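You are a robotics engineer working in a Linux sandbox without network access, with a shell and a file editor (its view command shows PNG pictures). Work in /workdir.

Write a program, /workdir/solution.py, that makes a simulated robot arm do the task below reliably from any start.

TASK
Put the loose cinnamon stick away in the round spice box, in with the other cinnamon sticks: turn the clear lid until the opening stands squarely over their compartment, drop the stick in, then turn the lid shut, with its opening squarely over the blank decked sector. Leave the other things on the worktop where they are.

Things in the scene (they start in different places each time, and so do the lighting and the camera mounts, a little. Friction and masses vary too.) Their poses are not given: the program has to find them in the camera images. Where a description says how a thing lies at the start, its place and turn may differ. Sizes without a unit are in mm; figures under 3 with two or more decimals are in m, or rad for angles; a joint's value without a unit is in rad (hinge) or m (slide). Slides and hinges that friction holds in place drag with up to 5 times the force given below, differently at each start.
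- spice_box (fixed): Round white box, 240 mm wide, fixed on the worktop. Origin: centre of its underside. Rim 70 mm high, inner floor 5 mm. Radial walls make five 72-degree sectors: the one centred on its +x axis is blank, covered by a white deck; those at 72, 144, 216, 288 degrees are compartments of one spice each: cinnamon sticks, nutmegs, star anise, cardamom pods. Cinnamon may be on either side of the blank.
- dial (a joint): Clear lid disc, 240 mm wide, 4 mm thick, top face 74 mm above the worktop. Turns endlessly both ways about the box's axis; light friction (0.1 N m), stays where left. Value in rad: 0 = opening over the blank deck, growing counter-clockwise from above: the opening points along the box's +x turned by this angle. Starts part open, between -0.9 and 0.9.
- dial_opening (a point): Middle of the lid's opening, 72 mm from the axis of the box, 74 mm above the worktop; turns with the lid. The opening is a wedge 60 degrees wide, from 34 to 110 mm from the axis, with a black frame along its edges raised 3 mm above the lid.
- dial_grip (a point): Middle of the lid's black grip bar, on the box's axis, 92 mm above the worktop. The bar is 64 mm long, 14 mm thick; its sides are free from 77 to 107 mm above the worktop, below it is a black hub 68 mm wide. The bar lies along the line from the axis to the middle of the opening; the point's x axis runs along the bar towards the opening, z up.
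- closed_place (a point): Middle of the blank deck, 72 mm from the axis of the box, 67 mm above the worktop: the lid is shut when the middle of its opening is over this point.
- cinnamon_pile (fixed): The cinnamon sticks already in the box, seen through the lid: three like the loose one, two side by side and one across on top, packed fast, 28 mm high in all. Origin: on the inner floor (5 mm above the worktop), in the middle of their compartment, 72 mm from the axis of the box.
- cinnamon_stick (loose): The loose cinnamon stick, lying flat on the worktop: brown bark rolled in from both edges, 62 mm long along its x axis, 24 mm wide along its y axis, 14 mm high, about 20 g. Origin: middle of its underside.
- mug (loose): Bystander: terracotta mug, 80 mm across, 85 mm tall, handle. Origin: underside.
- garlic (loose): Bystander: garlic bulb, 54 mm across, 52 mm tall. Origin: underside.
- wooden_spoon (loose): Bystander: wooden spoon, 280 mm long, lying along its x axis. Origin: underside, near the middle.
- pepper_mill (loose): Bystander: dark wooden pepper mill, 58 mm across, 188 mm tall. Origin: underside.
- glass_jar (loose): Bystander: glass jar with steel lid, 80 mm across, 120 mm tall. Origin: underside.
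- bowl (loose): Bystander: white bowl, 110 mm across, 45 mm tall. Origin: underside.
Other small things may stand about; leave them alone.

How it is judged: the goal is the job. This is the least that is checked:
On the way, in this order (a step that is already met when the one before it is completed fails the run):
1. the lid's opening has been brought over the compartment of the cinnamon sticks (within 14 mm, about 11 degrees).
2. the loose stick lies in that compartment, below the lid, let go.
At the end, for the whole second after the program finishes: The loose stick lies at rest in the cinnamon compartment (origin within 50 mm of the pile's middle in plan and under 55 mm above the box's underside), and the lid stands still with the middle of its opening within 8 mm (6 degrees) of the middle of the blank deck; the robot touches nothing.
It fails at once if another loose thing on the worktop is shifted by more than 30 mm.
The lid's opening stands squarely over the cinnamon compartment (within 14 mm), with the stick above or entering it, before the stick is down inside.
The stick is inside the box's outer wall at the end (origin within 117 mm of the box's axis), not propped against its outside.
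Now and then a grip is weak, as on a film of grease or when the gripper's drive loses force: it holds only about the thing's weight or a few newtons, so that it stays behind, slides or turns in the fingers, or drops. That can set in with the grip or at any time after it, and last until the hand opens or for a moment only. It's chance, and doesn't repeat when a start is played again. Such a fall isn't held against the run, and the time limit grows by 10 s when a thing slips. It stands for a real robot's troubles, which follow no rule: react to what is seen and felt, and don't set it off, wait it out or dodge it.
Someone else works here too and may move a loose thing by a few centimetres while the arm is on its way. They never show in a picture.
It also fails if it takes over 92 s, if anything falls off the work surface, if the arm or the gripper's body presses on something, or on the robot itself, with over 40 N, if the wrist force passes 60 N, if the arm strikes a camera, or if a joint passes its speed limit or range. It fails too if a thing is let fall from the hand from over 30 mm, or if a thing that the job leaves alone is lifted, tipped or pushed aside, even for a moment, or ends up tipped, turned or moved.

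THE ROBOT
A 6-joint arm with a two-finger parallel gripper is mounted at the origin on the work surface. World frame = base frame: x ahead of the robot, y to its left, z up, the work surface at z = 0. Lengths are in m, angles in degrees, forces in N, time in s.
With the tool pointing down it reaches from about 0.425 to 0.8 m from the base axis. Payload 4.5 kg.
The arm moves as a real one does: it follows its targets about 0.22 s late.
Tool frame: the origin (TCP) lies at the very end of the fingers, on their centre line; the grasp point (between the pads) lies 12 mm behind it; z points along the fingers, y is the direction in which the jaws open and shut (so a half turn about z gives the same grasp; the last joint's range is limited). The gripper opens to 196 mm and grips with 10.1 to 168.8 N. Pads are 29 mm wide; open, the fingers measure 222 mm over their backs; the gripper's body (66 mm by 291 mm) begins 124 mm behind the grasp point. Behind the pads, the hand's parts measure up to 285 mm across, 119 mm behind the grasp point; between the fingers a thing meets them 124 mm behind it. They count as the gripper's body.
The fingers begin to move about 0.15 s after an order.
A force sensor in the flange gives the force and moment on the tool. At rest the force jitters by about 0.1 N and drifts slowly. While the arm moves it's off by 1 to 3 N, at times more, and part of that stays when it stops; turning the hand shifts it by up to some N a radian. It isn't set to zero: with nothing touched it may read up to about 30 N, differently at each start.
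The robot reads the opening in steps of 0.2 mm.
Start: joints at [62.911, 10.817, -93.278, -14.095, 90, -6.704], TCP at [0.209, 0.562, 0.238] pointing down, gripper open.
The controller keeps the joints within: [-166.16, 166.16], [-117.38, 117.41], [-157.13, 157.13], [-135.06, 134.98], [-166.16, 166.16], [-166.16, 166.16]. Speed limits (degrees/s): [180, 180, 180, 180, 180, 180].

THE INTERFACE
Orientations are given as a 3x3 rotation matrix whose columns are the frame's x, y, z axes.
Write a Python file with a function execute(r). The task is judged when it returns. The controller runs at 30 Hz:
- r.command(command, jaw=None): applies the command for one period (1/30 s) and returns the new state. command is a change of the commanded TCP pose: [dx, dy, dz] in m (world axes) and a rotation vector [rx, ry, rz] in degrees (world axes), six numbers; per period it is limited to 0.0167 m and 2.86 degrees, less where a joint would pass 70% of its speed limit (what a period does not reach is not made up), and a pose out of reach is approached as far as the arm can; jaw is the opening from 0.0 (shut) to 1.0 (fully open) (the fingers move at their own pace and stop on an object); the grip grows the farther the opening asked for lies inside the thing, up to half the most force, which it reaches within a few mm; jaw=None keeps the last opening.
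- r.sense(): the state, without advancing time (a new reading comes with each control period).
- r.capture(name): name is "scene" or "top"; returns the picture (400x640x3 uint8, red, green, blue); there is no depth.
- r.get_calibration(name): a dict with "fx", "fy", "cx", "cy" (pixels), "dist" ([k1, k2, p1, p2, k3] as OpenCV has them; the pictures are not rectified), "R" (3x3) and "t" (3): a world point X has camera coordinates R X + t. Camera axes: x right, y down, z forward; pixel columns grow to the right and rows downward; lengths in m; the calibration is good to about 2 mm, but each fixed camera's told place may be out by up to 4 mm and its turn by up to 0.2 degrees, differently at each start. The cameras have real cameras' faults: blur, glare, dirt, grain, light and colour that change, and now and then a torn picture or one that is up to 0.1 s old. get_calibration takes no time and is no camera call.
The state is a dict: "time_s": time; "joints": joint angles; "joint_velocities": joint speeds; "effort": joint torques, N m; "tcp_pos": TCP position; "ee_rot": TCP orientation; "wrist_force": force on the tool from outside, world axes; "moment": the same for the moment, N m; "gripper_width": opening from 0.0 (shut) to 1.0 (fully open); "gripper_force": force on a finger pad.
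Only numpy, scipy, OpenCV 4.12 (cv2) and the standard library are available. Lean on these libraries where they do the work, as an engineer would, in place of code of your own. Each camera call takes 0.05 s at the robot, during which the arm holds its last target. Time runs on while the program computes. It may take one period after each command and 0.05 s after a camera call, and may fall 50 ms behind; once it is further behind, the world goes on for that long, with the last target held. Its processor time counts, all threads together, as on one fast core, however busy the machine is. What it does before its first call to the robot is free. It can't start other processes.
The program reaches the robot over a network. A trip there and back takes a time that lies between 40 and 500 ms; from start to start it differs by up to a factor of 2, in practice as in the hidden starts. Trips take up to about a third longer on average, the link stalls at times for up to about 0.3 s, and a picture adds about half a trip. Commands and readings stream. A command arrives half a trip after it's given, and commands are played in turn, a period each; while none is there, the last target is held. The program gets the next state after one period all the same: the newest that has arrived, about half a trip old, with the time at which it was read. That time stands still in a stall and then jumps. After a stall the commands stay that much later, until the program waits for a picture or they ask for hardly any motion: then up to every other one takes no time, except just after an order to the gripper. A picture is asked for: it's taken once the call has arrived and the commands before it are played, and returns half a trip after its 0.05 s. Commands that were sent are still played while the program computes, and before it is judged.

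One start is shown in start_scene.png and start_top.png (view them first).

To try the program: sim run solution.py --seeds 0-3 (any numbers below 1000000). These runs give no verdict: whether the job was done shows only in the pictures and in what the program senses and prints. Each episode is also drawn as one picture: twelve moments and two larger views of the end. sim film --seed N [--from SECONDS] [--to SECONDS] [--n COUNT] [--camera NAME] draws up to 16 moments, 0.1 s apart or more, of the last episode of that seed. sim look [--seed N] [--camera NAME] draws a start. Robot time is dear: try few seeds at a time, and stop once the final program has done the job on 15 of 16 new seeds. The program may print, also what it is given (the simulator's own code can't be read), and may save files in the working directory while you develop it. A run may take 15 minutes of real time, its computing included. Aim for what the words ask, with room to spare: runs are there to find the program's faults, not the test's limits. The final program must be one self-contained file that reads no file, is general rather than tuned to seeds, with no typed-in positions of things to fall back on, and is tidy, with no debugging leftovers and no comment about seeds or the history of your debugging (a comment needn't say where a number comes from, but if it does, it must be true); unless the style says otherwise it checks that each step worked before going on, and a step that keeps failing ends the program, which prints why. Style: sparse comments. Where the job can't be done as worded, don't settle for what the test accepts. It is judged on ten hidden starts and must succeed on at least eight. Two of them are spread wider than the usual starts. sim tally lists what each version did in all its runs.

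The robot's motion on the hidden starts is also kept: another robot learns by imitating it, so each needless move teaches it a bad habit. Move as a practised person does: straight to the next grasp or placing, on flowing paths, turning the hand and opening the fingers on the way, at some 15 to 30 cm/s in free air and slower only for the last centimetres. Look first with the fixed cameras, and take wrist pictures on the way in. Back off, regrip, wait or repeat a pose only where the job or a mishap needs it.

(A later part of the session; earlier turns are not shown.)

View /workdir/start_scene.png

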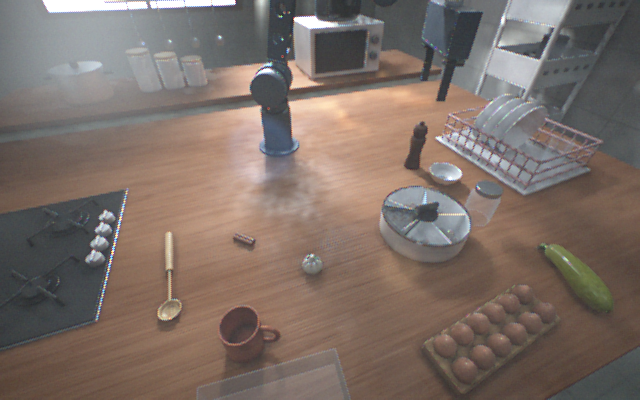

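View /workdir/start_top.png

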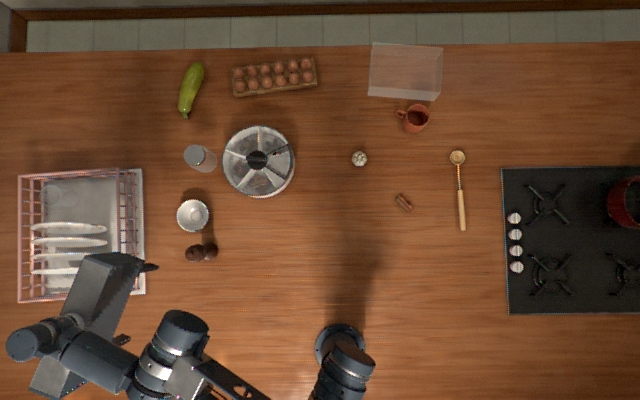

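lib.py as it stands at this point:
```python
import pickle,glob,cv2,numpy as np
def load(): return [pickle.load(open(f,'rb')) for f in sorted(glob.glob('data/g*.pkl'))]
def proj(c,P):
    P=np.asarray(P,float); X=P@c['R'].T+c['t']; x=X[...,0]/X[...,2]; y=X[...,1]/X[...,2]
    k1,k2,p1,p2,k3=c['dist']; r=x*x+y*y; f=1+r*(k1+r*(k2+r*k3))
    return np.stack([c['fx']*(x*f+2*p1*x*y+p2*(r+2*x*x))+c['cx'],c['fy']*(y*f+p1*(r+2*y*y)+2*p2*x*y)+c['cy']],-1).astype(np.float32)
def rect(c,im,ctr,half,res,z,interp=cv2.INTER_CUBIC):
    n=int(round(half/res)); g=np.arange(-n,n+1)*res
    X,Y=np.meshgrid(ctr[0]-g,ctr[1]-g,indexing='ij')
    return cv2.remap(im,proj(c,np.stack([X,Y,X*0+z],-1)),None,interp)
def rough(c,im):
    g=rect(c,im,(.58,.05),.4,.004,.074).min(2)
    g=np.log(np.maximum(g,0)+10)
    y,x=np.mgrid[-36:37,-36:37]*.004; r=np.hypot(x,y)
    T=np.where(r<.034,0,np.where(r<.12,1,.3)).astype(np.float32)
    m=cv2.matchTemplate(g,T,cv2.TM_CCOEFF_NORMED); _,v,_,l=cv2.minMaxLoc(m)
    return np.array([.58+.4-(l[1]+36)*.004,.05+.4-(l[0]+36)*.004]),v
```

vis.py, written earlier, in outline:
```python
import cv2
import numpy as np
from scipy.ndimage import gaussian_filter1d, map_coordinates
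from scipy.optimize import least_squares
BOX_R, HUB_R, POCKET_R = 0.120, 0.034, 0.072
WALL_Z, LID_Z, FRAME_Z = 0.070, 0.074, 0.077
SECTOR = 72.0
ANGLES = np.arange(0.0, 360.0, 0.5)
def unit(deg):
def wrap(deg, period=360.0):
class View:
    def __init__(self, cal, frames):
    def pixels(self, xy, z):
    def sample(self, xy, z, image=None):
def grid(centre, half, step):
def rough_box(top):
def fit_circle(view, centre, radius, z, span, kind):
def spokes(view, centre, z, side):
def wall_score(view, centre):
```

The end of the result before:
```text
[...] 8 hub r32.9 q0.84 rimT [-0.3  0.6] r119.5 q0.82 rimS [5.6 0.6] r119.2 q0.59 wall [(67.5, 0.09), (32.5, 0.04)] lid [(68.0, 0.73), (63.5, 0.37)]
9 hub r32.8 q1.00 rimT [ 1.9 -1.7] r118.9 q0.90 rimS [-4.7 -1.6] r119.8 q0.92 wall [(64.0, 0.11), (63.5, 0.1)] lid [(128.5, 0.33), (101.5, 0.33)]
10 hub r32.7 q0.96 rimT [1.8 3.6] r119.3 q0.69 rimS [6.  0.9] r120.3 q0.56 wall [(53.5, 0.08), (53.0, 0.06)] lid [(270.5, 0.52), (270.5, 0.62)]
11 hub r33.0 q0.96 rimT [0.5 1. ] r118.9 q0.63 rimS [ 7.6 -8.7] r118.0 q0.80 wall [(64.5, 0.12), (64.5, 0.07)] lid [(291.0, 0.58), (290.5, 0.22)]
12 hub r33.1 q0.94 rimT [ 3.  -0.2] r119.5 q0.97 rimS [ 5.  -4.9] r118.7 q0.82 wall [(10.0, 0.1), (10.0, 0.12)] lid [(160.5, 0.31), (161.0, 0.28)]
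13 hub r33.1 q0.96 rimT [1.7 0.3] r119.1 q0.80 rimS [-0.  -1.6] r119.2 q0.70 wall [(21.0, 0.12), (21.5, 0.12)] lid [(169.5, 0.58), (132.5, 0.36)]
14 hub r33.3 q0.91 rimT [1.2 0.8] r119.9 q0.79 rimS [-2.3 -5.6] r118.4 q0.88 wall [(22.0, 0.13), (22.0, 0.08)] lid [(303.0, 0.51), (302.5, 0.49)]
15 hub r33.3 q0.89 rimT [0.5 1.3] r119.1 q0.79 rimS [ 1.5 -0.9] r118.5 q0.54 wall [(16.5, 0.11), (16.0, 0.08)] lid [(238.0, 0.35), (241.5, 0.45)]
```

```bash
cd /workdir; cat >> vis.py <<'E'

def wall_score(view, centre):
    a, b, c = spokes(view, centre, WALL_Z, 0.005)
    ridge = np.clip(b - 0.75 * np.maximum(a, c) - 0.25 * np.minimum(a, c), -0.03, 0.12).mean(1)
    return gaussian_filter1d(ridge.reshape(5, -1).mean(0), 1.5, mode="wrap")

def sector_looks(top, centre, first, lid):
    smooth = cv2.GaussianBlur(top.rgb, (0, 0), 1.0)
    ring = centre + unit(ANGLES[::4])[:, None] * np.arange(0.045, 0.11, 0.003)[:, None]
    px = top.sample(ring, LID_Z, smooth).reshape(-1, 3)
    level = px.sum(1)
    lo, hi = np.percentile(level, [55, 85])
    white = px[(level >= lo) & (level <= hi)].mean(0)
    disc = grid((0, 0), 0.026, 0.002)
    disc = disc[np.linalg.norm(disc, axis=-1) < 0.026][None]
    red, dark = [], []
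    for k in range(5):
        xy = centre + POCKET_R * unit(first + SECTOR * k) + disc
        px = (top.sample(xy, 0.026, smooth) / white)[0]
        at_lid = xy[0] + (top.eye[:2] - xy[0]) * (LID_Z - 0.026) / top.eye[2] - centre
        bare = np.abs(wrap(np.degrees(np.arctan2(at_lid[:, 1], at_lid[:, 0])) - lid)) < 30
        red.append(np.mean((px[:, 0] - px[:, 1]) * np.where(bare, 0.5, 1.0)))
        g=px.mean(1)
        dark.append((np.median(g[~bare]) if (~bare).sum()>60 else np.nan,np.median(g[bare]) if bare.sum()>60 else np.nan))
    return np.array(red), np.array(dark)
E
cat > v3.py <<'E'
from lib import load
from vis import *
np.set_printoptions(precision=0,suppress=True,linewidth=200)
for i,d in enumerate(load()):
    T,S=[View(d['cal'][n],d[n][:3]) for n in('top','scene')]
    c,v=rough_box(T)
    h,hr,hq=fit_circle(T,c,HUB_R,FRAME_Z,(.008,.004),'edge')
    s,sr,sq=fit_circle(S,h,BOX_R,LID_Z,(.014,.008,.004),'ridge')
    w=[wall_score(T,h),wall_score(S,s)];l=[lid_score(T,h),lid_score(S,s)]
    W=ANGLES[sum(w).argmax()];L=ANGLES[sum(l).argmax()]
    first=L+wrap(W+36-L,72)-144
    r,dk=sector_looks(T,h,first,L)
    print(i,[ANGLES[x.argmax()].item() for x in w],L,'off',L-first-144,'red',r*1e3,'veil',dk[:,0]*100,'bare',dk[1:4,1]*100)
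E
python3 v3.py
cat > v4.py <<'E'
from lib import load
from vis import *
out=[]
for i,d in enumerate(load()):
    row=[]
    for n in('top','scene'):
        V=View(d['cal'][n],d[n][:2])
        xy=grid((.58,-.2),(.2,.2),.001)[::-1,::-1]
        a=V.sample(xy,.008,V.rgb); a=a/np.median(a[...,0])*170
        row.append(np.clip(a,0,255).astype(np.uint8)[...,::-1])
    out.append(np.hstack(row))
out+=[out[0]*0]*2
cv2.imwrite('z.png',np.vstack([np.hstack(out[i:i+3]) for i in range(0,18,3)]))
E
python3 v4.py
```

View /workdir/z.png

```text
0 [6.0, 38.0] 146.5 off 32.5 red [23. 23. 49.  5.  1.] veil [84. 79. 77. 92. 84.] bare [nan 60. 54.]
1 [28.5, 29.0] 256.5 off -24.0 red [-2. -6. 75. 29. 20.] veil [ 71. 102.  nan  67.  70.] bare [nan 33. nan]
2 [33.5, 32.5] 215.0 off 1.5 red [23. 91. -2. -9. 14.] veil [80. 84. nan 77. 74.] bare [nan 85. nan]
3 [67.0, 65.5] 77.0 off -25.0 red [ -2.   1. 101.  32.  19.] veil [74. 89. 73. 79. 73.] bare [nan 47. nan]
4 [53.5, 52.0] 138.5 off -22.5 red [38. -6. -5. 88. 37.] veil [81. 80. 86. 82. 81.] bare [nan 56. nan]
5 [31.0, 31.0] 260.5 off -22.5 red [  3. 101.  -1.  -4.  30.] veil [77. 82. nan 76. 77.] bare [nan 79. nan]
6 [63.5, 63.0] 277.0 off 33.5 red [20. 54. 78. -0. 13.] veil [58. 66. 61. 80. 58.] bare [ nan  30. 119.]
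7 [9.5, 9.0] 226.0 off -35.0 red [15.  1.  1. 88. 21.] veil [81. 83. 86. 84. 82.] bare [37. 54. nan]
8 [67.0, 23.0] 67.5 off -34.0 red [ 7. -3. -9. 67. 24.] veil [79. 78. 95. 91. 88.] bare [40. 52. nan]
9 [64.0, 63.5] 127.5 off 28.0 red [15. 79. -2.  2. 40.] veil [73. 77. 83. 77. 82.] bare [nan 95. nan]
10 [52.5, 53.0] 270.5 off -34.5 red [ 1. -4. 89. 27. 16.] veil [81. 94. 77. 80. 79.] bare [58. 39. nan]
11 [65.0, 64.0] 291.0 off -25.5 red [69.  0.  7. 35. 13.] veil [80. 96. nan 77. 76.] bare [nan 28. nan]
12 [10.0, 10.0] 160.5 off -29.5 red [ 25. -10.  -1.  72.   6.] veil [ 80.  72. 103.  76.  79.] bare [48. 89. nan]
13 [21.0, 22.0] 170.0 off -31.5 red [-1.  1. 72. 29. 15.] veil [77. 89. 71. 75. 76.] bare [72. 44. nan]
14 [22.0, 22.0] 303.0 off 29.0 red [29. 92.  8. -3. 17.] veil [80. 84. 96. 71. 71.] bare [nan 59. 33.]
15 [16.0, 15.0] 239.0 off -29.0 red [ -6.  -9. 119.  26.  16.] veil [74. 85. 72. 74. 74.] bare [56. 39. nan]
```

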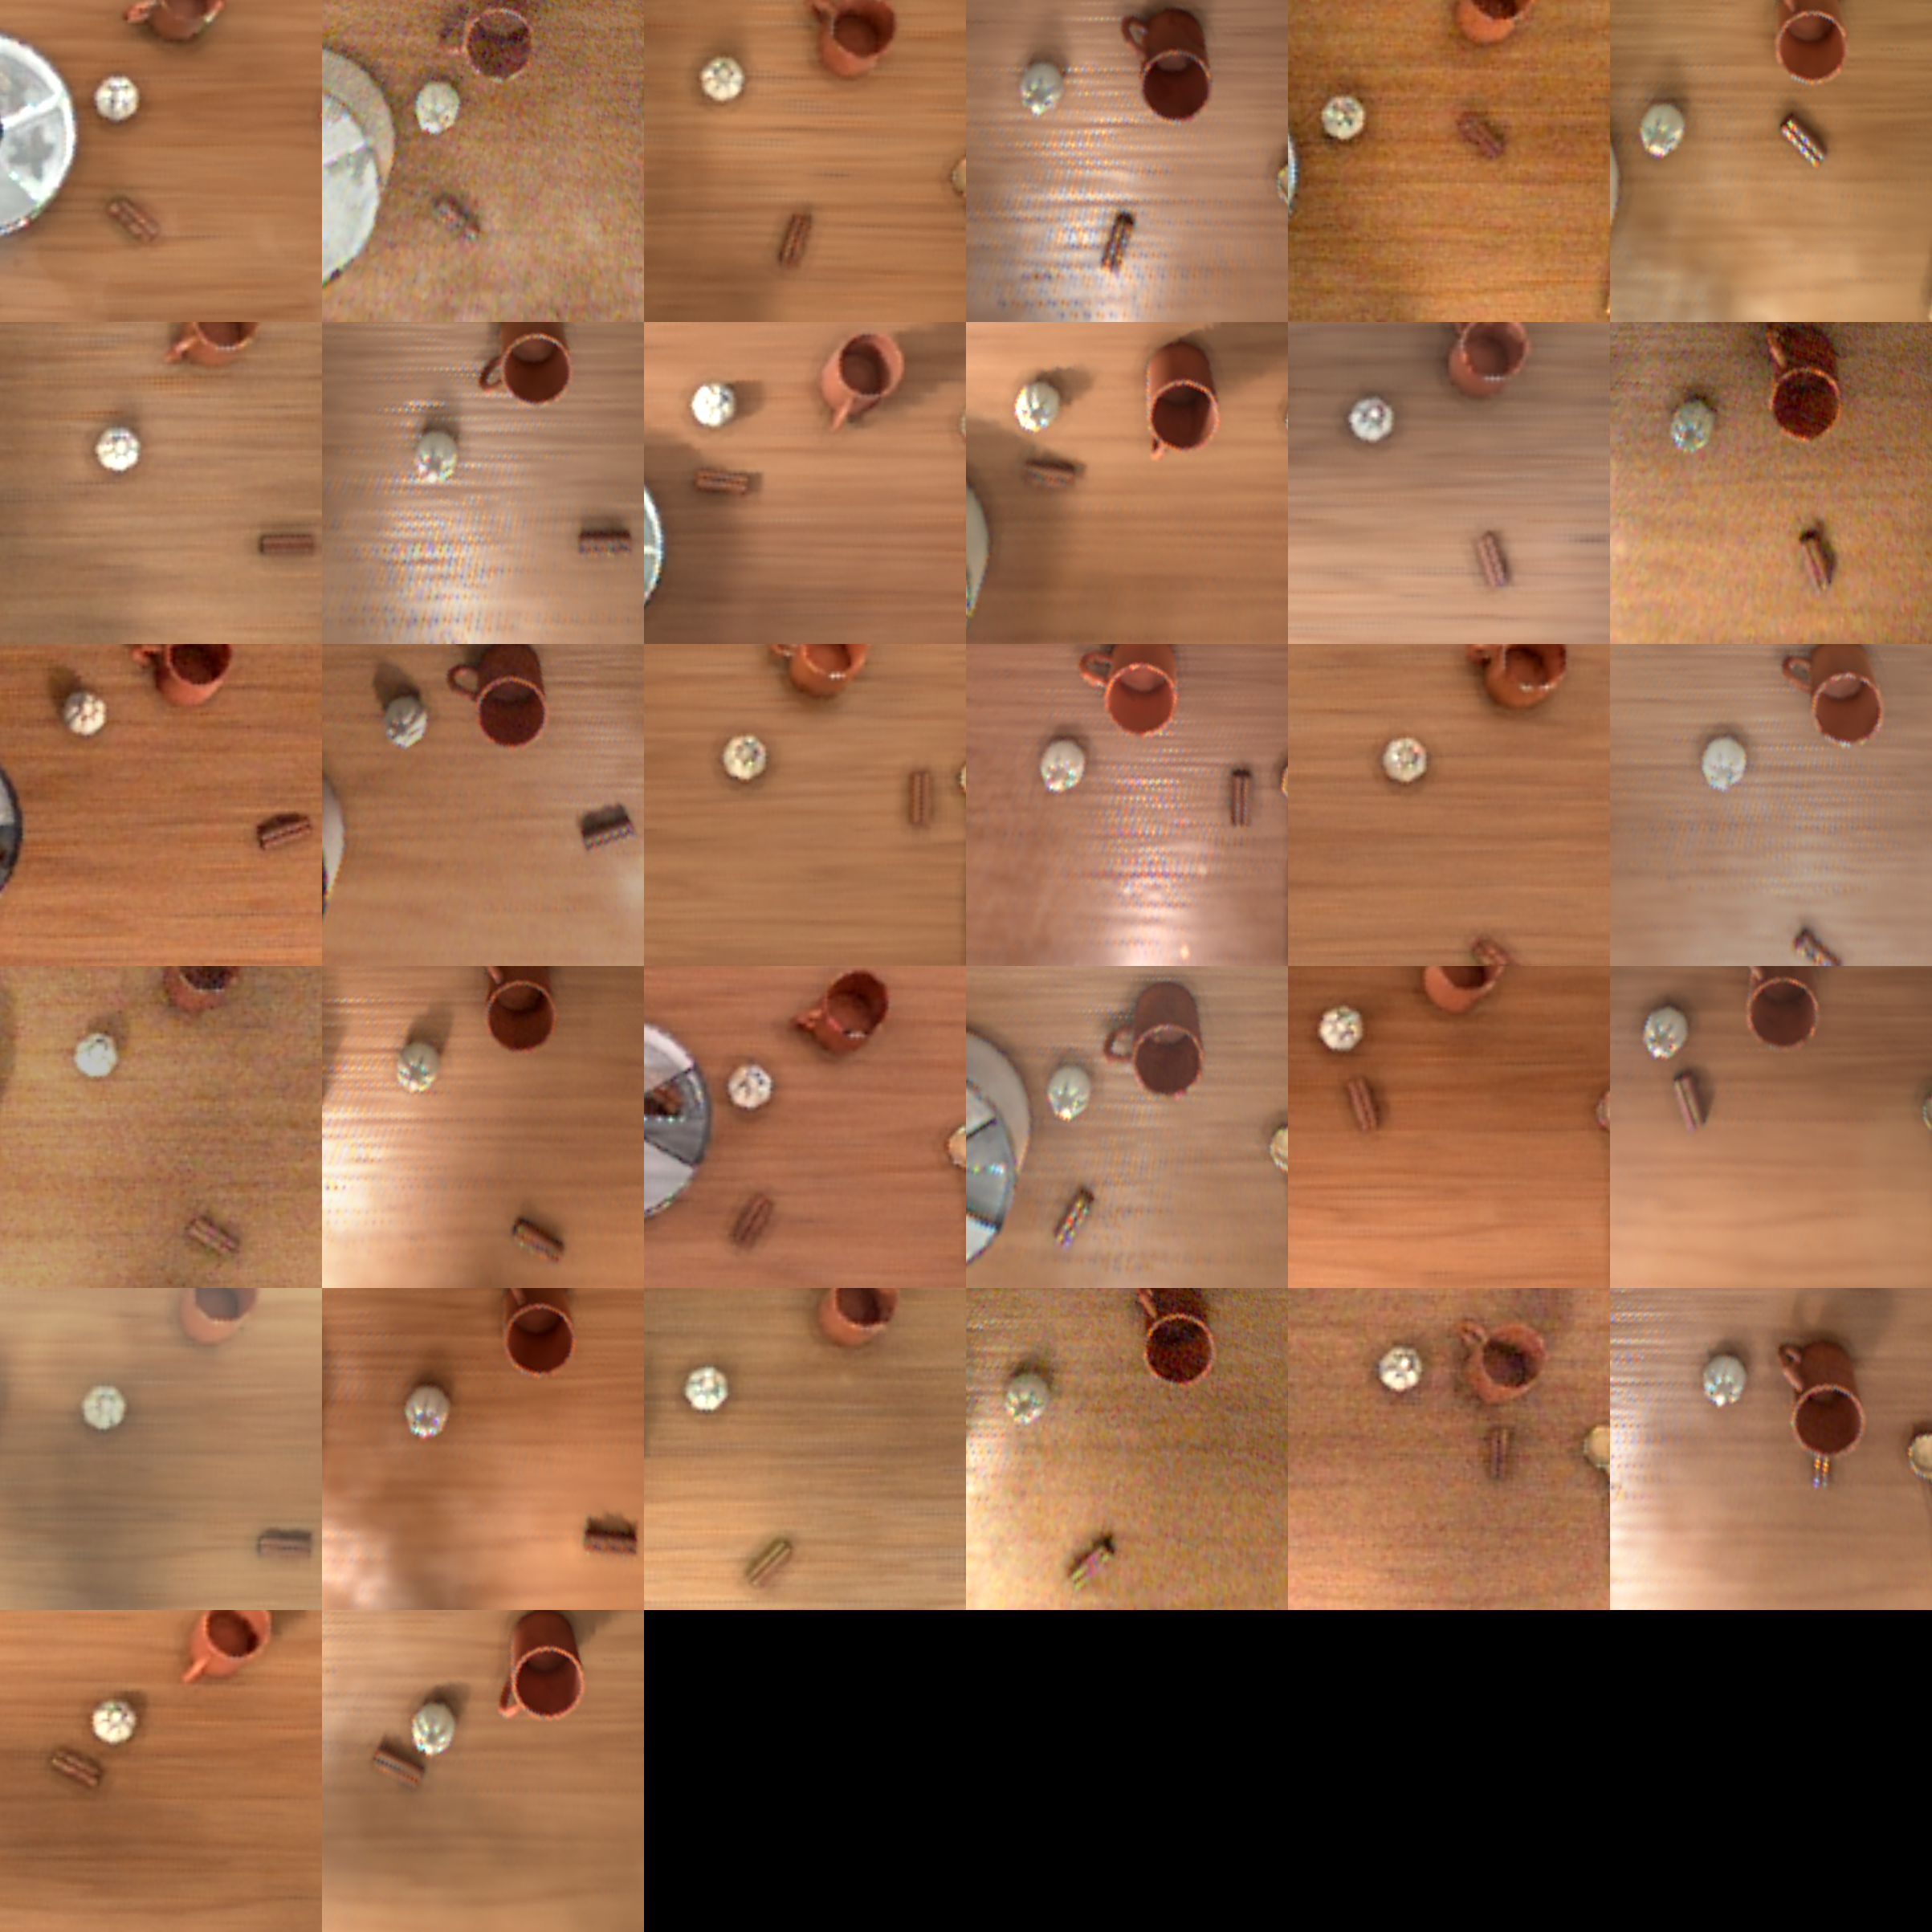

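```bash
cd /workdir; cat >> vis.py <<'E'

STICK_L, STICK_W, STICK_H = 0.062, 0.024, 0.014
def bar_mask(step, deg, half, length, width, along=0.0, across=0.0):
    xy = grid((0, 0), half, step)
    u, v = xy @ unit(deg) - along, xy @ unit(deg + 90) - across
    m = np.clip((length / 2 - np.abs(u)) / step + 0.5, 0, 1) * np.clip((width / 2 - np.abs(v)) / step + 0.5, 0, 1)
    return (m / m.sum()).astype(np.float32)

def stick_map(view, xy, z, step, turns):
    img = np.log(view.sample(xy, z, view.rgb) + 10)
    tone = img @ np.float32([0.5, -1.5, 0])
    out = []
    for deg in turns:
        f = lambda *a: cv2.filter2D(tone, -1, bar_mask(step, deg, 0.051, *a))
        body = np.minimum(f(0.029, 0.022, 0.015), f(0.029, 0.022, -0.015))
        around = [f(0.06, 0.012, 0, 0.024), f(0.06, 0.012, 0, -0.024), f(0.012, 0.024, 0.042), f(0.012, 0.024, -0.042)]
        out.append(body - np.mean(around, 0) - 1.5*np.std(around, 0))
    return np.array(out)
E
cat > v5.py <<'E'
from lib import load
from vis import *
import time,pickle
out=[];res=[]
for i,d in enumerate(load()):
    T,S=[View(d['cal'][n],d[n][:3]) for n in('top','scene')]
    xy=grid((.58,0),(.3,.55),.003); turns=np.arange(0,180,15)
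    t=time.process_time()
    a,b=[stick_map(V,xy,.008,.003,turns) for V in(T,S)]
    b=np.array([cv2.dilate(x,np.ones((5,5))) for x in b])
    m=np.minimum(a,.25)+.5*np.clip(b,-.1,.3)
    k,p,q=np.unravel_index(m.argmax(),m.shape); c=xy[p,q]
    far=np.linalg.norm(xy-c,axis=-1)>.05
    mm=m.max(0)*far; j=np.unravel_index(mm.argmax(),mm.shape)
    print(i,c.round(3),turns[k],'%.2f %.2f %.2f  next %.2f'%(m.max(),a[k,p,q],b[k,p,q],mm.max()),xy[j].round(2),round(time.process_time()-t,2))
    res.append((c,turns[k]))
    g=grid((0,0),(.04,.056),.0005); w=c+g[...,:1]*unit(turns[k]+90)+g[...,1:]*unit(turns[k])
    row=[]
    for V in (T,S):
        im=V.sample(w,.008,V.rgb); L=np.log(im+10); L-=np.median(L,(0,1))
        row+=[np.clip(im/np.median(im[...,0])*170,0,255)[...,::-1],np.repeat(np.clip(128+300*L[...,1:2],0,255),3,2),np.repeat(np.clip(128+600*(L[...,:1]-L[...,1:2]),0,255),3,2)]
    out.append(np.vstack([np.hstack(row[:3]),np.hstack(row[3:])]).astype(np.uint8))
out+=[out[0]*0]*2
cv2.imwrite('z.png',np.vstack([np.hstack(out[i:i+3]) for i in range(0,18,3)]))
E
python3 v5.py
```

View /workdir/z.png

```text
0 [ 0.796 -0.234] 75 0.39 0.26 0.28  next 0.26 [0.88 0.32] 0.47
1 [ 0.481 -0.186] 0 0.40 0.25 0.32  next 0.40 [ 0.74 -0.27] 0.47
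2 [0.385 0.435] 0 0.40 0.26 0.34  next 0.34 [ 0.79 -0.26] 0.48
3 [ 0.505 -0.363] 75 0.40 0.27 0.32  next 0.40 [0.41 0.37] 0.46
4 [0.874 0.501] 0 0.39 0.30 0.27  next 0.36 [ 0.73 -0.28] 0.47
5 [0.328 0.411] 105 0.40 0.29 0.37  next 0.40 [0.87 0.5 ] 0.47
6 [ 0.553 -0.348] 75 0.40 0.26 0.46  next 0.40 [ 0.73 -0.08] 0.47
7 [0.877 0.501] 150 0.36 0.23 0.27  next 0.35 [ 0.59 -0.34] 0.46
8 [ 0.388 -0.258] 60 0.39 0.25 0.28  next 0.35 [0.88 0.5 ] 0.47
9 [ 0.784 -0.255] 60 0.39 0.25 0.28  next 0.36 [0.32 0.44] 0.48
10 [0.877 0.504] 150 0.38 0.23 0.30  next 0.35 [0.37 0.42] 0.44
11 [0.874 0.504] 0 0.40 0.34 0.34  next 0.34 [ 0.79 -0.22] 0.46
12 [ 0.466 -0.36 ] 75 0.40 0.25 0.70  next 0.22 [0.52 0.19] 0.46
13 [0.334 0.399] 105 0.38 0.25 0.25  next 0.32 [ 0.77 -0.27] 0.47
14 [0.337 0.411] 0 0.33 0.18 0.30  next 0.29 [ 0.7  -0.28] 0.46
15 [0.877 0.507] 30 0.40 0.25 0.38  next 0.36 [0.3  0.41] 0.45
```

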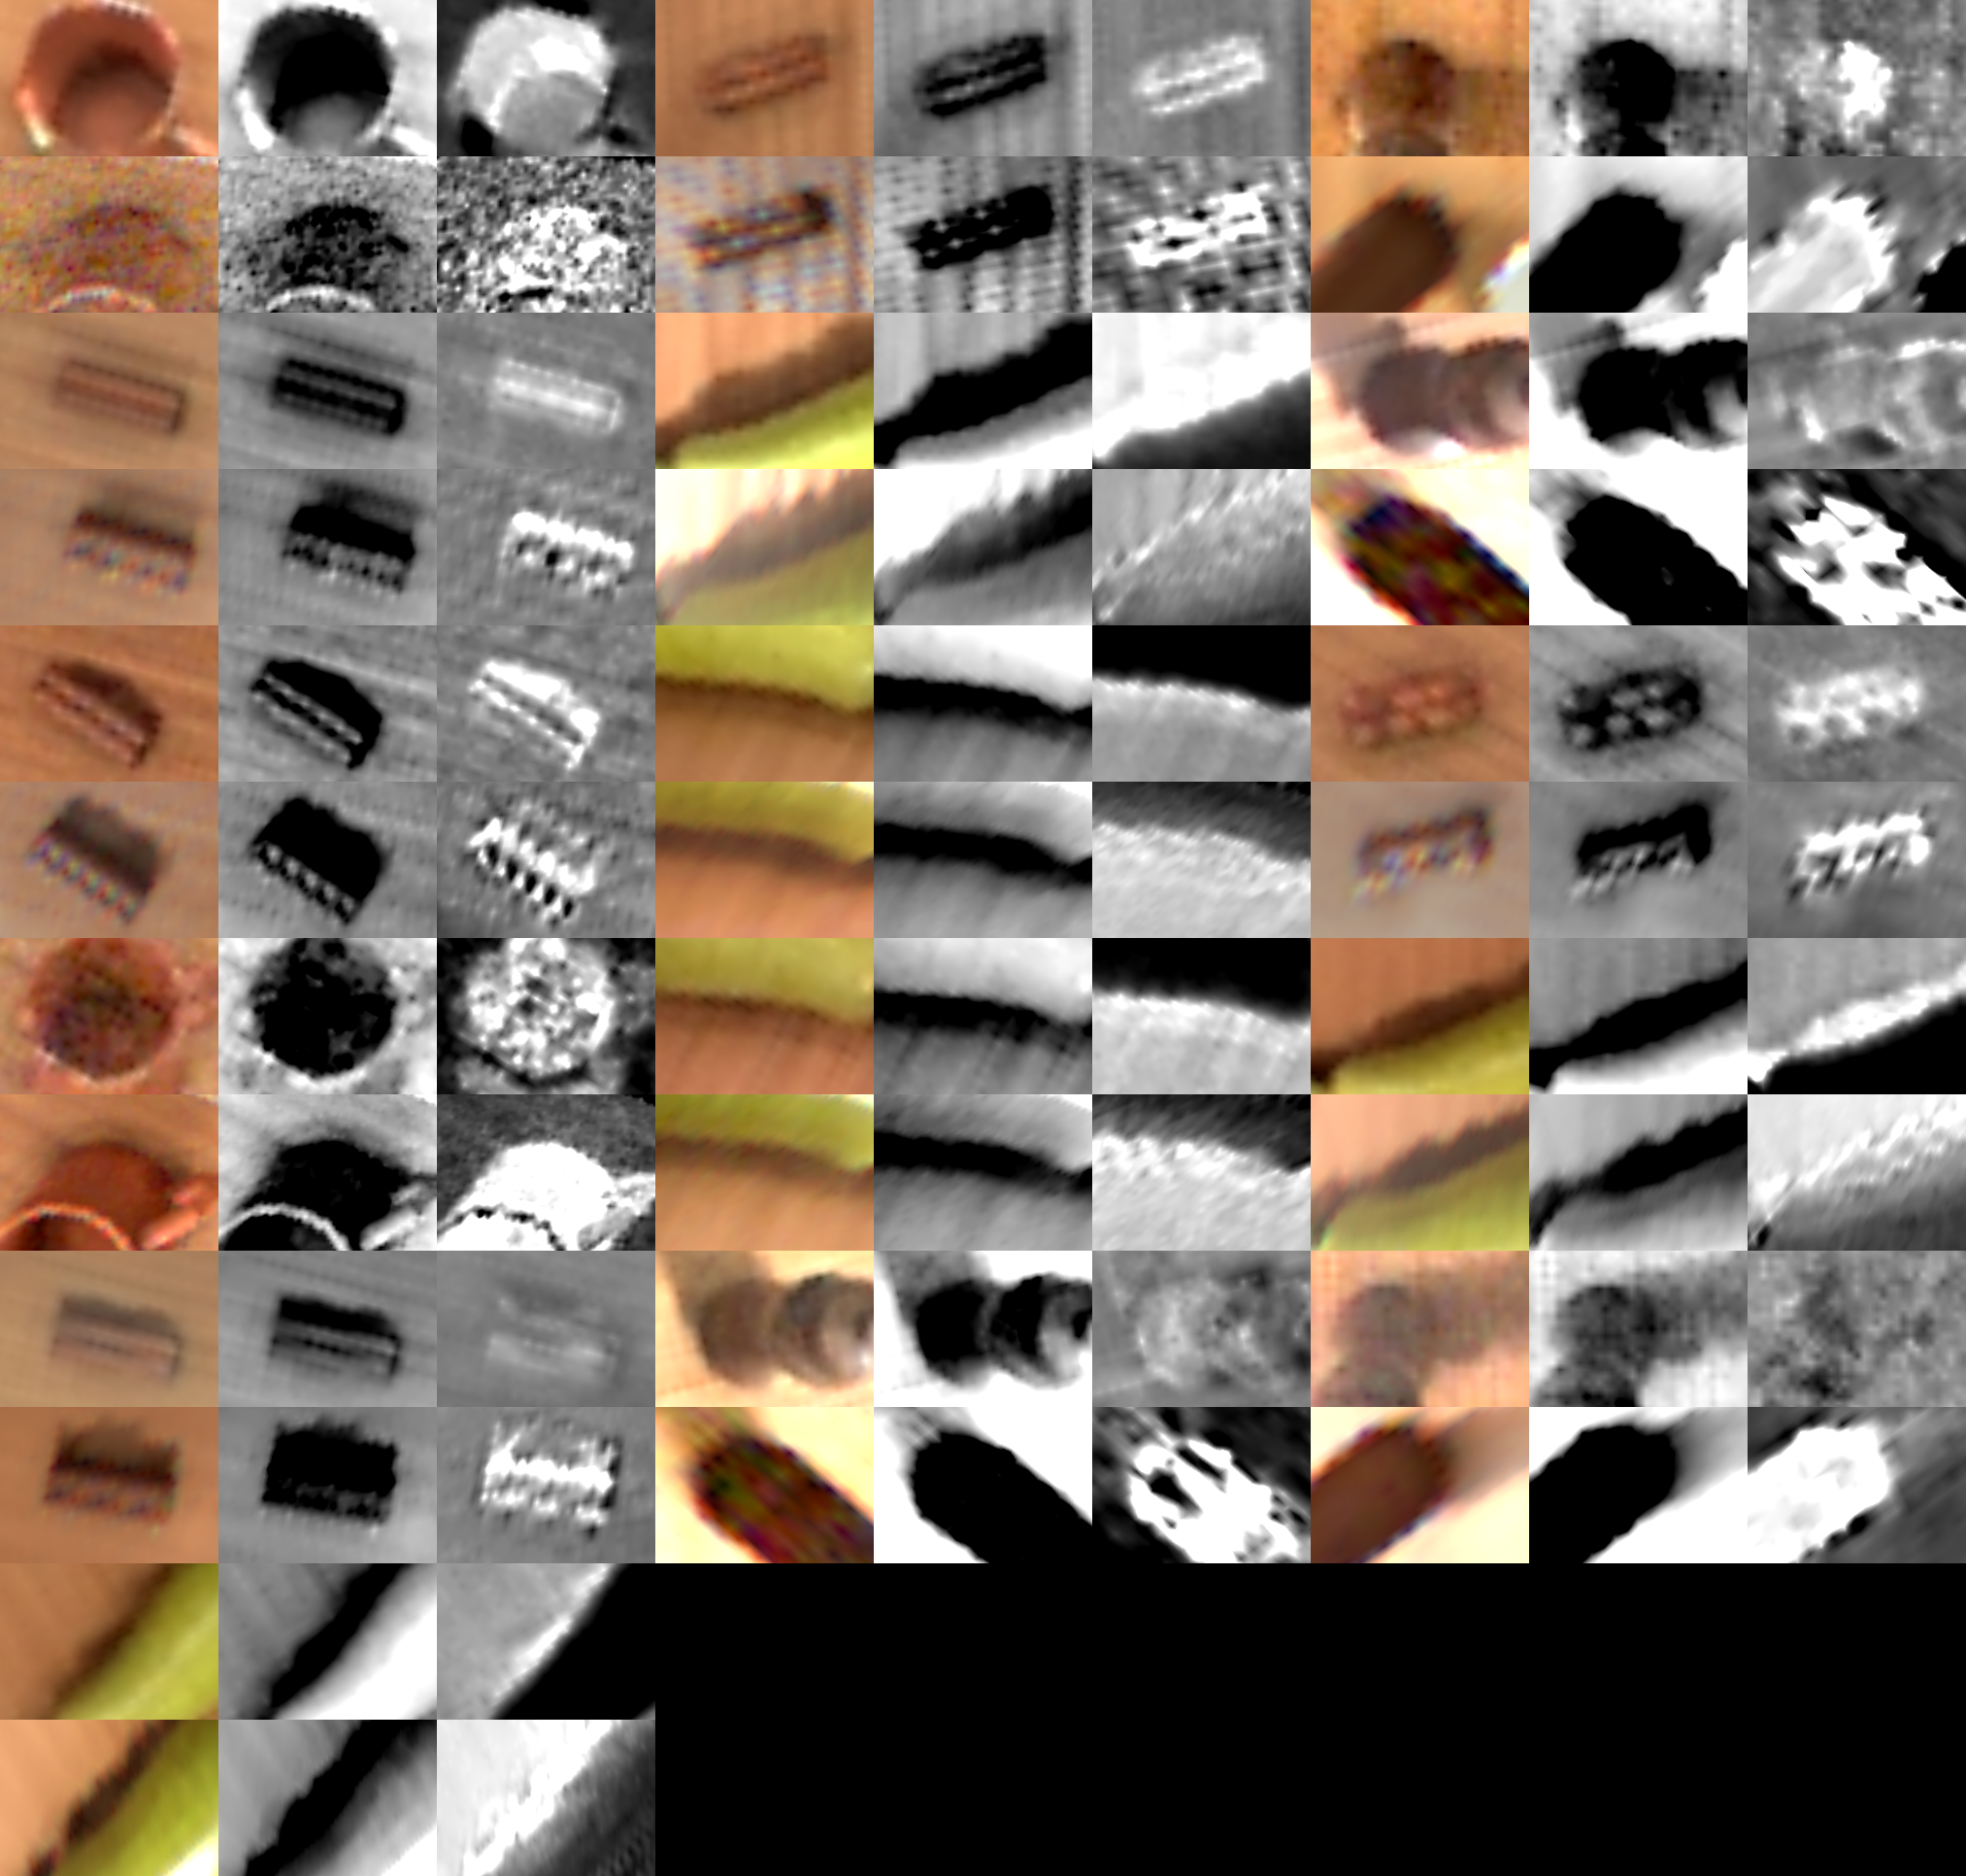

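```bash
cd /workdir; python3 - <<'E'
s=open('vis.py').read()
s=s[:s.index('def bar_mask')]
s+='''
def slab(dist, blur):
    return 0.5 + 0.5 * np.tanh(dist / blur)

def stick_shape(xy, deg, blur):
    u, v = xy @ unit(deg), xy @ unit(deg + 90)
    return slab(STICK_L / 2 - np.abs(u), blur) * slab(STICK_W / 2 - np.abs(v), blur)

TURNS = np.arange(0, 180, 15)
STICK_PATTERNS = [stick_shape(grid((0, 0), 0.048, 0.004) * 0.93, d, 0.004).astype(np.float32) for d in TURNS]

def stick_matches(view, xy, z):
    tone = np.log(view.sample(xy, z, cv2.GaussianBlur(view.rgb, (0, 0), 0.7)) + 10) @ np.float32([1, -2, 0])
    return np.array([cv2.matchTemplate(tone, p, cv2.TM_CCOEFF_NORMED) for p in STICK_PATTERNS])

def fit_stick(view, xy, deg, z):
    patch = grid((0, 0), (0.054, 0.039), 0.003)
    patch = patch[..., :1] * unit(deg) + patch[..., 1:] * unit(deg + 90)
    px = np.log(view.sample(xy + patch, z, cv2.GaussianBlur(view.rgb, (0, 0), 0.6)) + 10).reshape(-1, 3).astype(float)
    px = px @ np.array([[0.25, 0.5, 0.25], [1.2, -1.2, 0], [0, -0.6, 0.6]]).T
    patch = patch.reshape(-1, 2)
    lean = (xy - view.eye[:2]) / view.eye[2]
    plane = np.c_[np.ones(len(patch)), patch * 20]

    def misfit(p):
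        q, a, cast = patch - p[:2] * 1e-3, p[2], p[3:] * 1e-3
        body = np.maximum(stick_shape(q - lean * 0.003, a, 0.002), stick_shape(q + lean * 0.004, a, 0.002))
        rolls = body * np.cos((q - lean * 0.004) @ unit(a + 90) * (4 * np.pi / STICK_W))
        shade = np.maximum(stick_shape(q - cast, a, 0.004), stick_shape(q - cast / 2, a, 0.004)) * (1 - body)
        A = np.c_[plane, body, rolls, shade]
        coef = np.linalg.solve(A.T @ A + 1e-3 * np.eye(6), A.T @ px)
        misfit.coef=coef
        return np.r_[(px - A @ coef).ravel(), p[3:] * 0.004]

    starts = [np.r_[-3 * unit(deg + k), deg, 10 * unit(deg + k)] for k in (45, 135, 225, 315)]
    fits=[least_squares(misfit, p, method="lm", max_nfev=60, ftol=1e-3, diff_step=None) for p in starts]
    best = min(fits, key=lambda f: f.cost)
    flat = px - plane @ np.linalg.lstsq(plane, px, rcond=None)[0]
    misfit(best.x)
    return xy + best.x[:2] * 1e-3, best.x[2], 1 - 2 * best.cost / np.sum(flat ** 2), best.x[3:], misfit.coef
'''
open('vis.py','w').write(s)
E
cat > v5.py <<'E'
from lib import load
from vis import *
import time,pickle
np.set_printoptions(precision=2,suppress=True,linewidth=200)
out=[];res=[]
for i,d in enumerate(load()):
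    T,S=[View(d['cal'][n],d[n][:3]) for n in('top','scene')]
    xy=grid((.58,0),(.36,.6),.004)
    t=time.process_time()
    a,b=[stick_matches(V,xy,.008) for V in(T,S)];xy=xy[12:-12,12:-12]
    b=np.array([cv2.dilate(x,np.ones((5,5))) for x in b])
    m=a+.5*b
    k,p,q=np.unravel_index(m.argmax(),m.shape); c=xy[p,q]
    far=np.linalg.norm(xy-c,axis=-1)>.05
    mm=m.max(0)*far; j=np.unravel_index(mm.argmax(),mm.shape)
    print(i,c.round(3),TURNS[k],'%.2f %.2f %.2f  next %.2f'%(m.max(),a[k,p,q],b[k,p,q],mm.max()),xy[j].round(2),round(time.process_time()-t,2))
    row=[];t=time.process_time()
    for V in (T,S):
        f=fit_stick(V,c,TURNS[k],.008)
        print('     ',(f[0]-c)*1e3,'%.1f q %.2f'%f[1:3],f[3],f[4][3:].ravel(),round(time.process_time()-t,2))
        g=grid((0,0),(.036,.052),.0004); w=f[0]+g[...,:1]*unit(f[1]+90)+g[...,1:]*unit(f[1])
        im=V.sample(w,.008,V.rgb)
        im=np.clip(im/np.median(im[...,0])*190,0,255)[...,::-1].astype(np.uint8).copy()
        for sx in(-1,1):
            for sy in(-1,1): cv2.circle(im,(130+sx*77,90+sy*30),2,(0,255,0),-1)
        row.append(im)
    out.append(np.hstack(row))
out+=[out[0]*0]*2
cv2.imwrite('z.png',np.vstack([np.hstack(out[i:i+3]) for i in range(0,18,3)]))
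E
OMP_NUM_THREADS=1 python3 v5.py
```

View /workdir/z.png

```text
0 [ 0.8  -0.24] 60 1.05 0.76 0.57  next 0.99 [0.28 0.29] 0.02
      [11.08 -5.15] 72.2 q 0.78 [-21.62  12.09] [-0.76  0.37 -0.03 -0.05  0.01  0.   -0.72  0.26  0.  ] 0.11
      [-12.06  13.33] 65.1 q 0.46 [11.18 -5.38] [-0.29  0.16  0.   -0.04  0.03  0.01 -0.49  0.22  0.01] 0.21
1 [ 0.48 -0.18] 165 1.30 0.89 0.83  next 1.05 [ 0.75 -0.27] 0.02
      [-3.39 -3.3 ] 159.6 q 0.83 [10.21  1.26] [-0.31  0.14 -0.   -0.06  0.03 -0.01 -0.53  0.15 -0.06] 0.05
      [-7.5   1.21] 160.5 q 0.76 [12.23 -6.17] [-0.45  0.17 -0.04  0.13 -0.07 -0.02 -1.15  0.33 -0.09] 0.11
2 [ 0.62 -0.24] 45 1.13 0.78 0.71  next 1.07 [ 0.79 -0.26] 0.02
      [-9.43  1.98] 49.1 q 0.69 [14.94 -5.29] [-0.22  0.11  0.11  0.02 -0.01  0.   -0.37  0.08 -0.03] 0.09
      [ 7.36 -8.68] 46.0 q 0.51 [-22.86   6.48] [-0.42  0.09 -0.    0.06 -0.03 -0.01  0.13 -0.12  0.15] 0.25
3 [ 0.5  -0.36] 90 1.34 0.93 0.83  next 1.05 [ 0.79 -0.28] 0.02
      [-2.13 -4.42] 92.0 q 0.85 [3.06 8.9 ] [-0.31  0.13  0.01 -0.04  0.02 -0.01 -0.54  0.06 -0.02] 0.04
      [-9.64  2.46] 90.5 q 0.83 [17.36  1.77] [-0.11  0.04  0.03  0.02 -0.02 -0.   -0.78  0.25 -0.01] 0.15
4 [0.72 0.38] 135 1.08 0.73 0.71  next 1.00 [ 0.73 -0.28] 0.02
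      [ 1.13 23.73] 153.2 q 0.80 [ -8.77 -34.36] [-0.24  0.01 -0.   -0.02  0.    0.   -0.35  0.01 -0.  ] 0.16
      [  4.74 -13.02] 136.1 q 0.80 [15.95 20.61] [-0.28 -0.01  0.01  0.    0.   -0.   -0.26 -0.    0.01] 0.31
5 [ 0.49 -0.26] 15 1.30 0.87 0.85  next 1.00 [ 0.75 -0.26] 0.02
      [ 3.21 -1.67] 19.6 q 0.79 [-15.97  13.14] [-0.29  0.09  0.02 -0.05  0.02 -0.   -0.15  0.08  0.03] 0.07
      [3.65 1.12] 22.1 q 0.66 [ 9.06 -4.42] [-0.51  0.2   0.02  0.01 -0.   -0.02 -0.49  0.01 -0.01] 0.13
6 [ 0.56 -0.35] 105 1.29 0.84 0.91  next 0.98 [ 0.76 -0.25] 0.02
      [-0.52  1.59] 104.2 q 0.69 [-17.5    3.13] [-0.56  0.19  0.02 -0.08  0.04 -0.01 -0.2   0.07  0.04] 0.06
      [2.93 1.59] 107.4 q 0.85 [-14.62  -7.25] [-0.75  0.11  0.02 -0.04  0.   -0.01 -0.2  -0.    0.08] 0.12
7 [ 0.59 -0.34] 0 1.27 0.87 0.79  next 1.05 [0.63 0.01] 0.02
      [-5.74 -9.07] -3.6 q 0.86 [10.09 11.52] [-0.23  0.1   0.    0.03 -0.01  0.   -0.38  0.14 -0.06] 0.07
      [-7.06 -3.17] -2.0 q 0.83 [14.06  1.91] [-0.23  0.09  0.01 -0.07  0.04  0.01 -0.83  0.15 -0.01] 0.13
8 [ 0.39 -0.26] 45 1.27 0.86 0.82  next 0.96 [ 0.76 -0.3 ] 0.02
      [4.41 0.97] 50.5 q 0.77 [-17.58   2.39] [-0.29  0.19  0.01  0.03 -0.01  0.01 -0.32  0.07 -0.05] 0.06
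      [-9.37  2.11] 45.6 q 0.80 [20.2   1.02] [-0.1   0.04  0.01 -0.   -0.01  0.   -0.63  0.26  0.01] 0.17
9 [ 0.45 -0.26] 60 1.15 0.71 0.88  next 0.99 [ 0.78 -0.26] 0.02
      [-0.51 -8.3 ] 54.9 q 0.50 [-15.93  19.87] [-0.22  0.06  0.05 -0.06  0.03 -0.   -0.14  0.04  0.02] 0.05
      [-0.47 -6.65] 60.3 q 0.70 [-14.6   -1.67] [-0.49  0.12 -0.04 -0.04  0.03 -0.   -0.21  0.06  0.04] 0.11
10 [ 0.47 -0.14] 150 1.15 0.82 0.66  next 1.02 [0.7  0.38] 0.02
      [1.2  4.94] 145.1 q 0.83 [-13.19  -7.84] [-0.32  0.11  0.01  0.04 -0.02  0.01 -0.32  0.09  0.01] 0.07
      [-10.8    4.59] 149.8 q 0.64 [17.51 -4.34] [-0.1   0.    0.02 -0.09  0.06  0.02 -0.71  0.19 -0.04] 0.15
11 [ 0.62 -0.1 ] 30 1.05 0.69 0.73  next 1.04 [ 0.79 -0.22] 0.02
      [-5.68 -8.22] 14.7 q 0.63 [-0.71 30.52] [-0.29  0.06 -0.01  0.04 -0.02  0.02 -0.09  0.04  0.05] 0.1
      [-11.46  10.61] 18.3 q 0.79 [ 21.08 -13.81] [-0.01 -0.02  0.04  0.05 -0.01  0.01 -0.46  0.04  0.05] 0.21
12 [ 0.46 -0.36] 90 1.30 0.86 0.87  next 1.03 [ 0.52 -0.1 ] 0.02
      [-8.26  4.9 ] 86.2 q 0.92 [10.72 -5.41] [-0.2   0.04  0.06 -0.03  0.01 -0.   -0.49 -0.02  0.07] 0.07
      [-11.71  -1.62] 83.3 q 0.86 [22.47 -2.24] [-0.24  0.06  0.03  0.01 -0.01 -0.   -1.    0.24 -0.03] 0.18
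13 [ 0.44 -0.16] 135 1.12 0.75 0.74  next 0.99 [0.34 0.4 ] 0.02
      [-8.2   3.08] 133.1 q 0.81 [14.82  0.69] [-0.21  0.04 -0.02  0.05 -0.02  0.01 -0.4  -0.01 -0.11] 0.06
      [-13.78   6.38] 132.9 q 0.67 [21.58 -3.87] [-0.11  0.01  0.03  0.01 -0.02  0.01 -0.81  0.14 -0.15] 0.16
14 [ 0.69 -0.28] 60 1.07 0.80 0.56  next 0.88 [ 0.58 -0.26] 0.02
      [-13.66   2.8 ] 65.2 q 0.73 [19.46 -4.75] [-0.48  0.16  0.07  0.03  0.    0.01 -0.81  0.22 -0.03] 0.08
      [13.67  8.42] 86.7 q 0.52 [-30.98  -1.05] [-0.5   0.24 -0.1   0.03 -0.03  0.02 -0.36  0.23 -0.08] 0.16
15 [ 0.76 -0.29] 45 1.08 0.82 0.53  next 1.00 [0.3 0.4] 0.02
      [-4.83 13.73] 39.5 q 0.83 [  5.94 -18.82] [-0.64  0.36 -0.06  0.04 -0.01  0.   -1.11  0.63 -0.11] 0.09
      [-0.54  8.03] 64.2 q 0.50 [ 37.44 -20.97] [-0.53  0.31 -0.04 -0.04  0.02 -0.   -0.68  0.19  0.  ] 0.24
```

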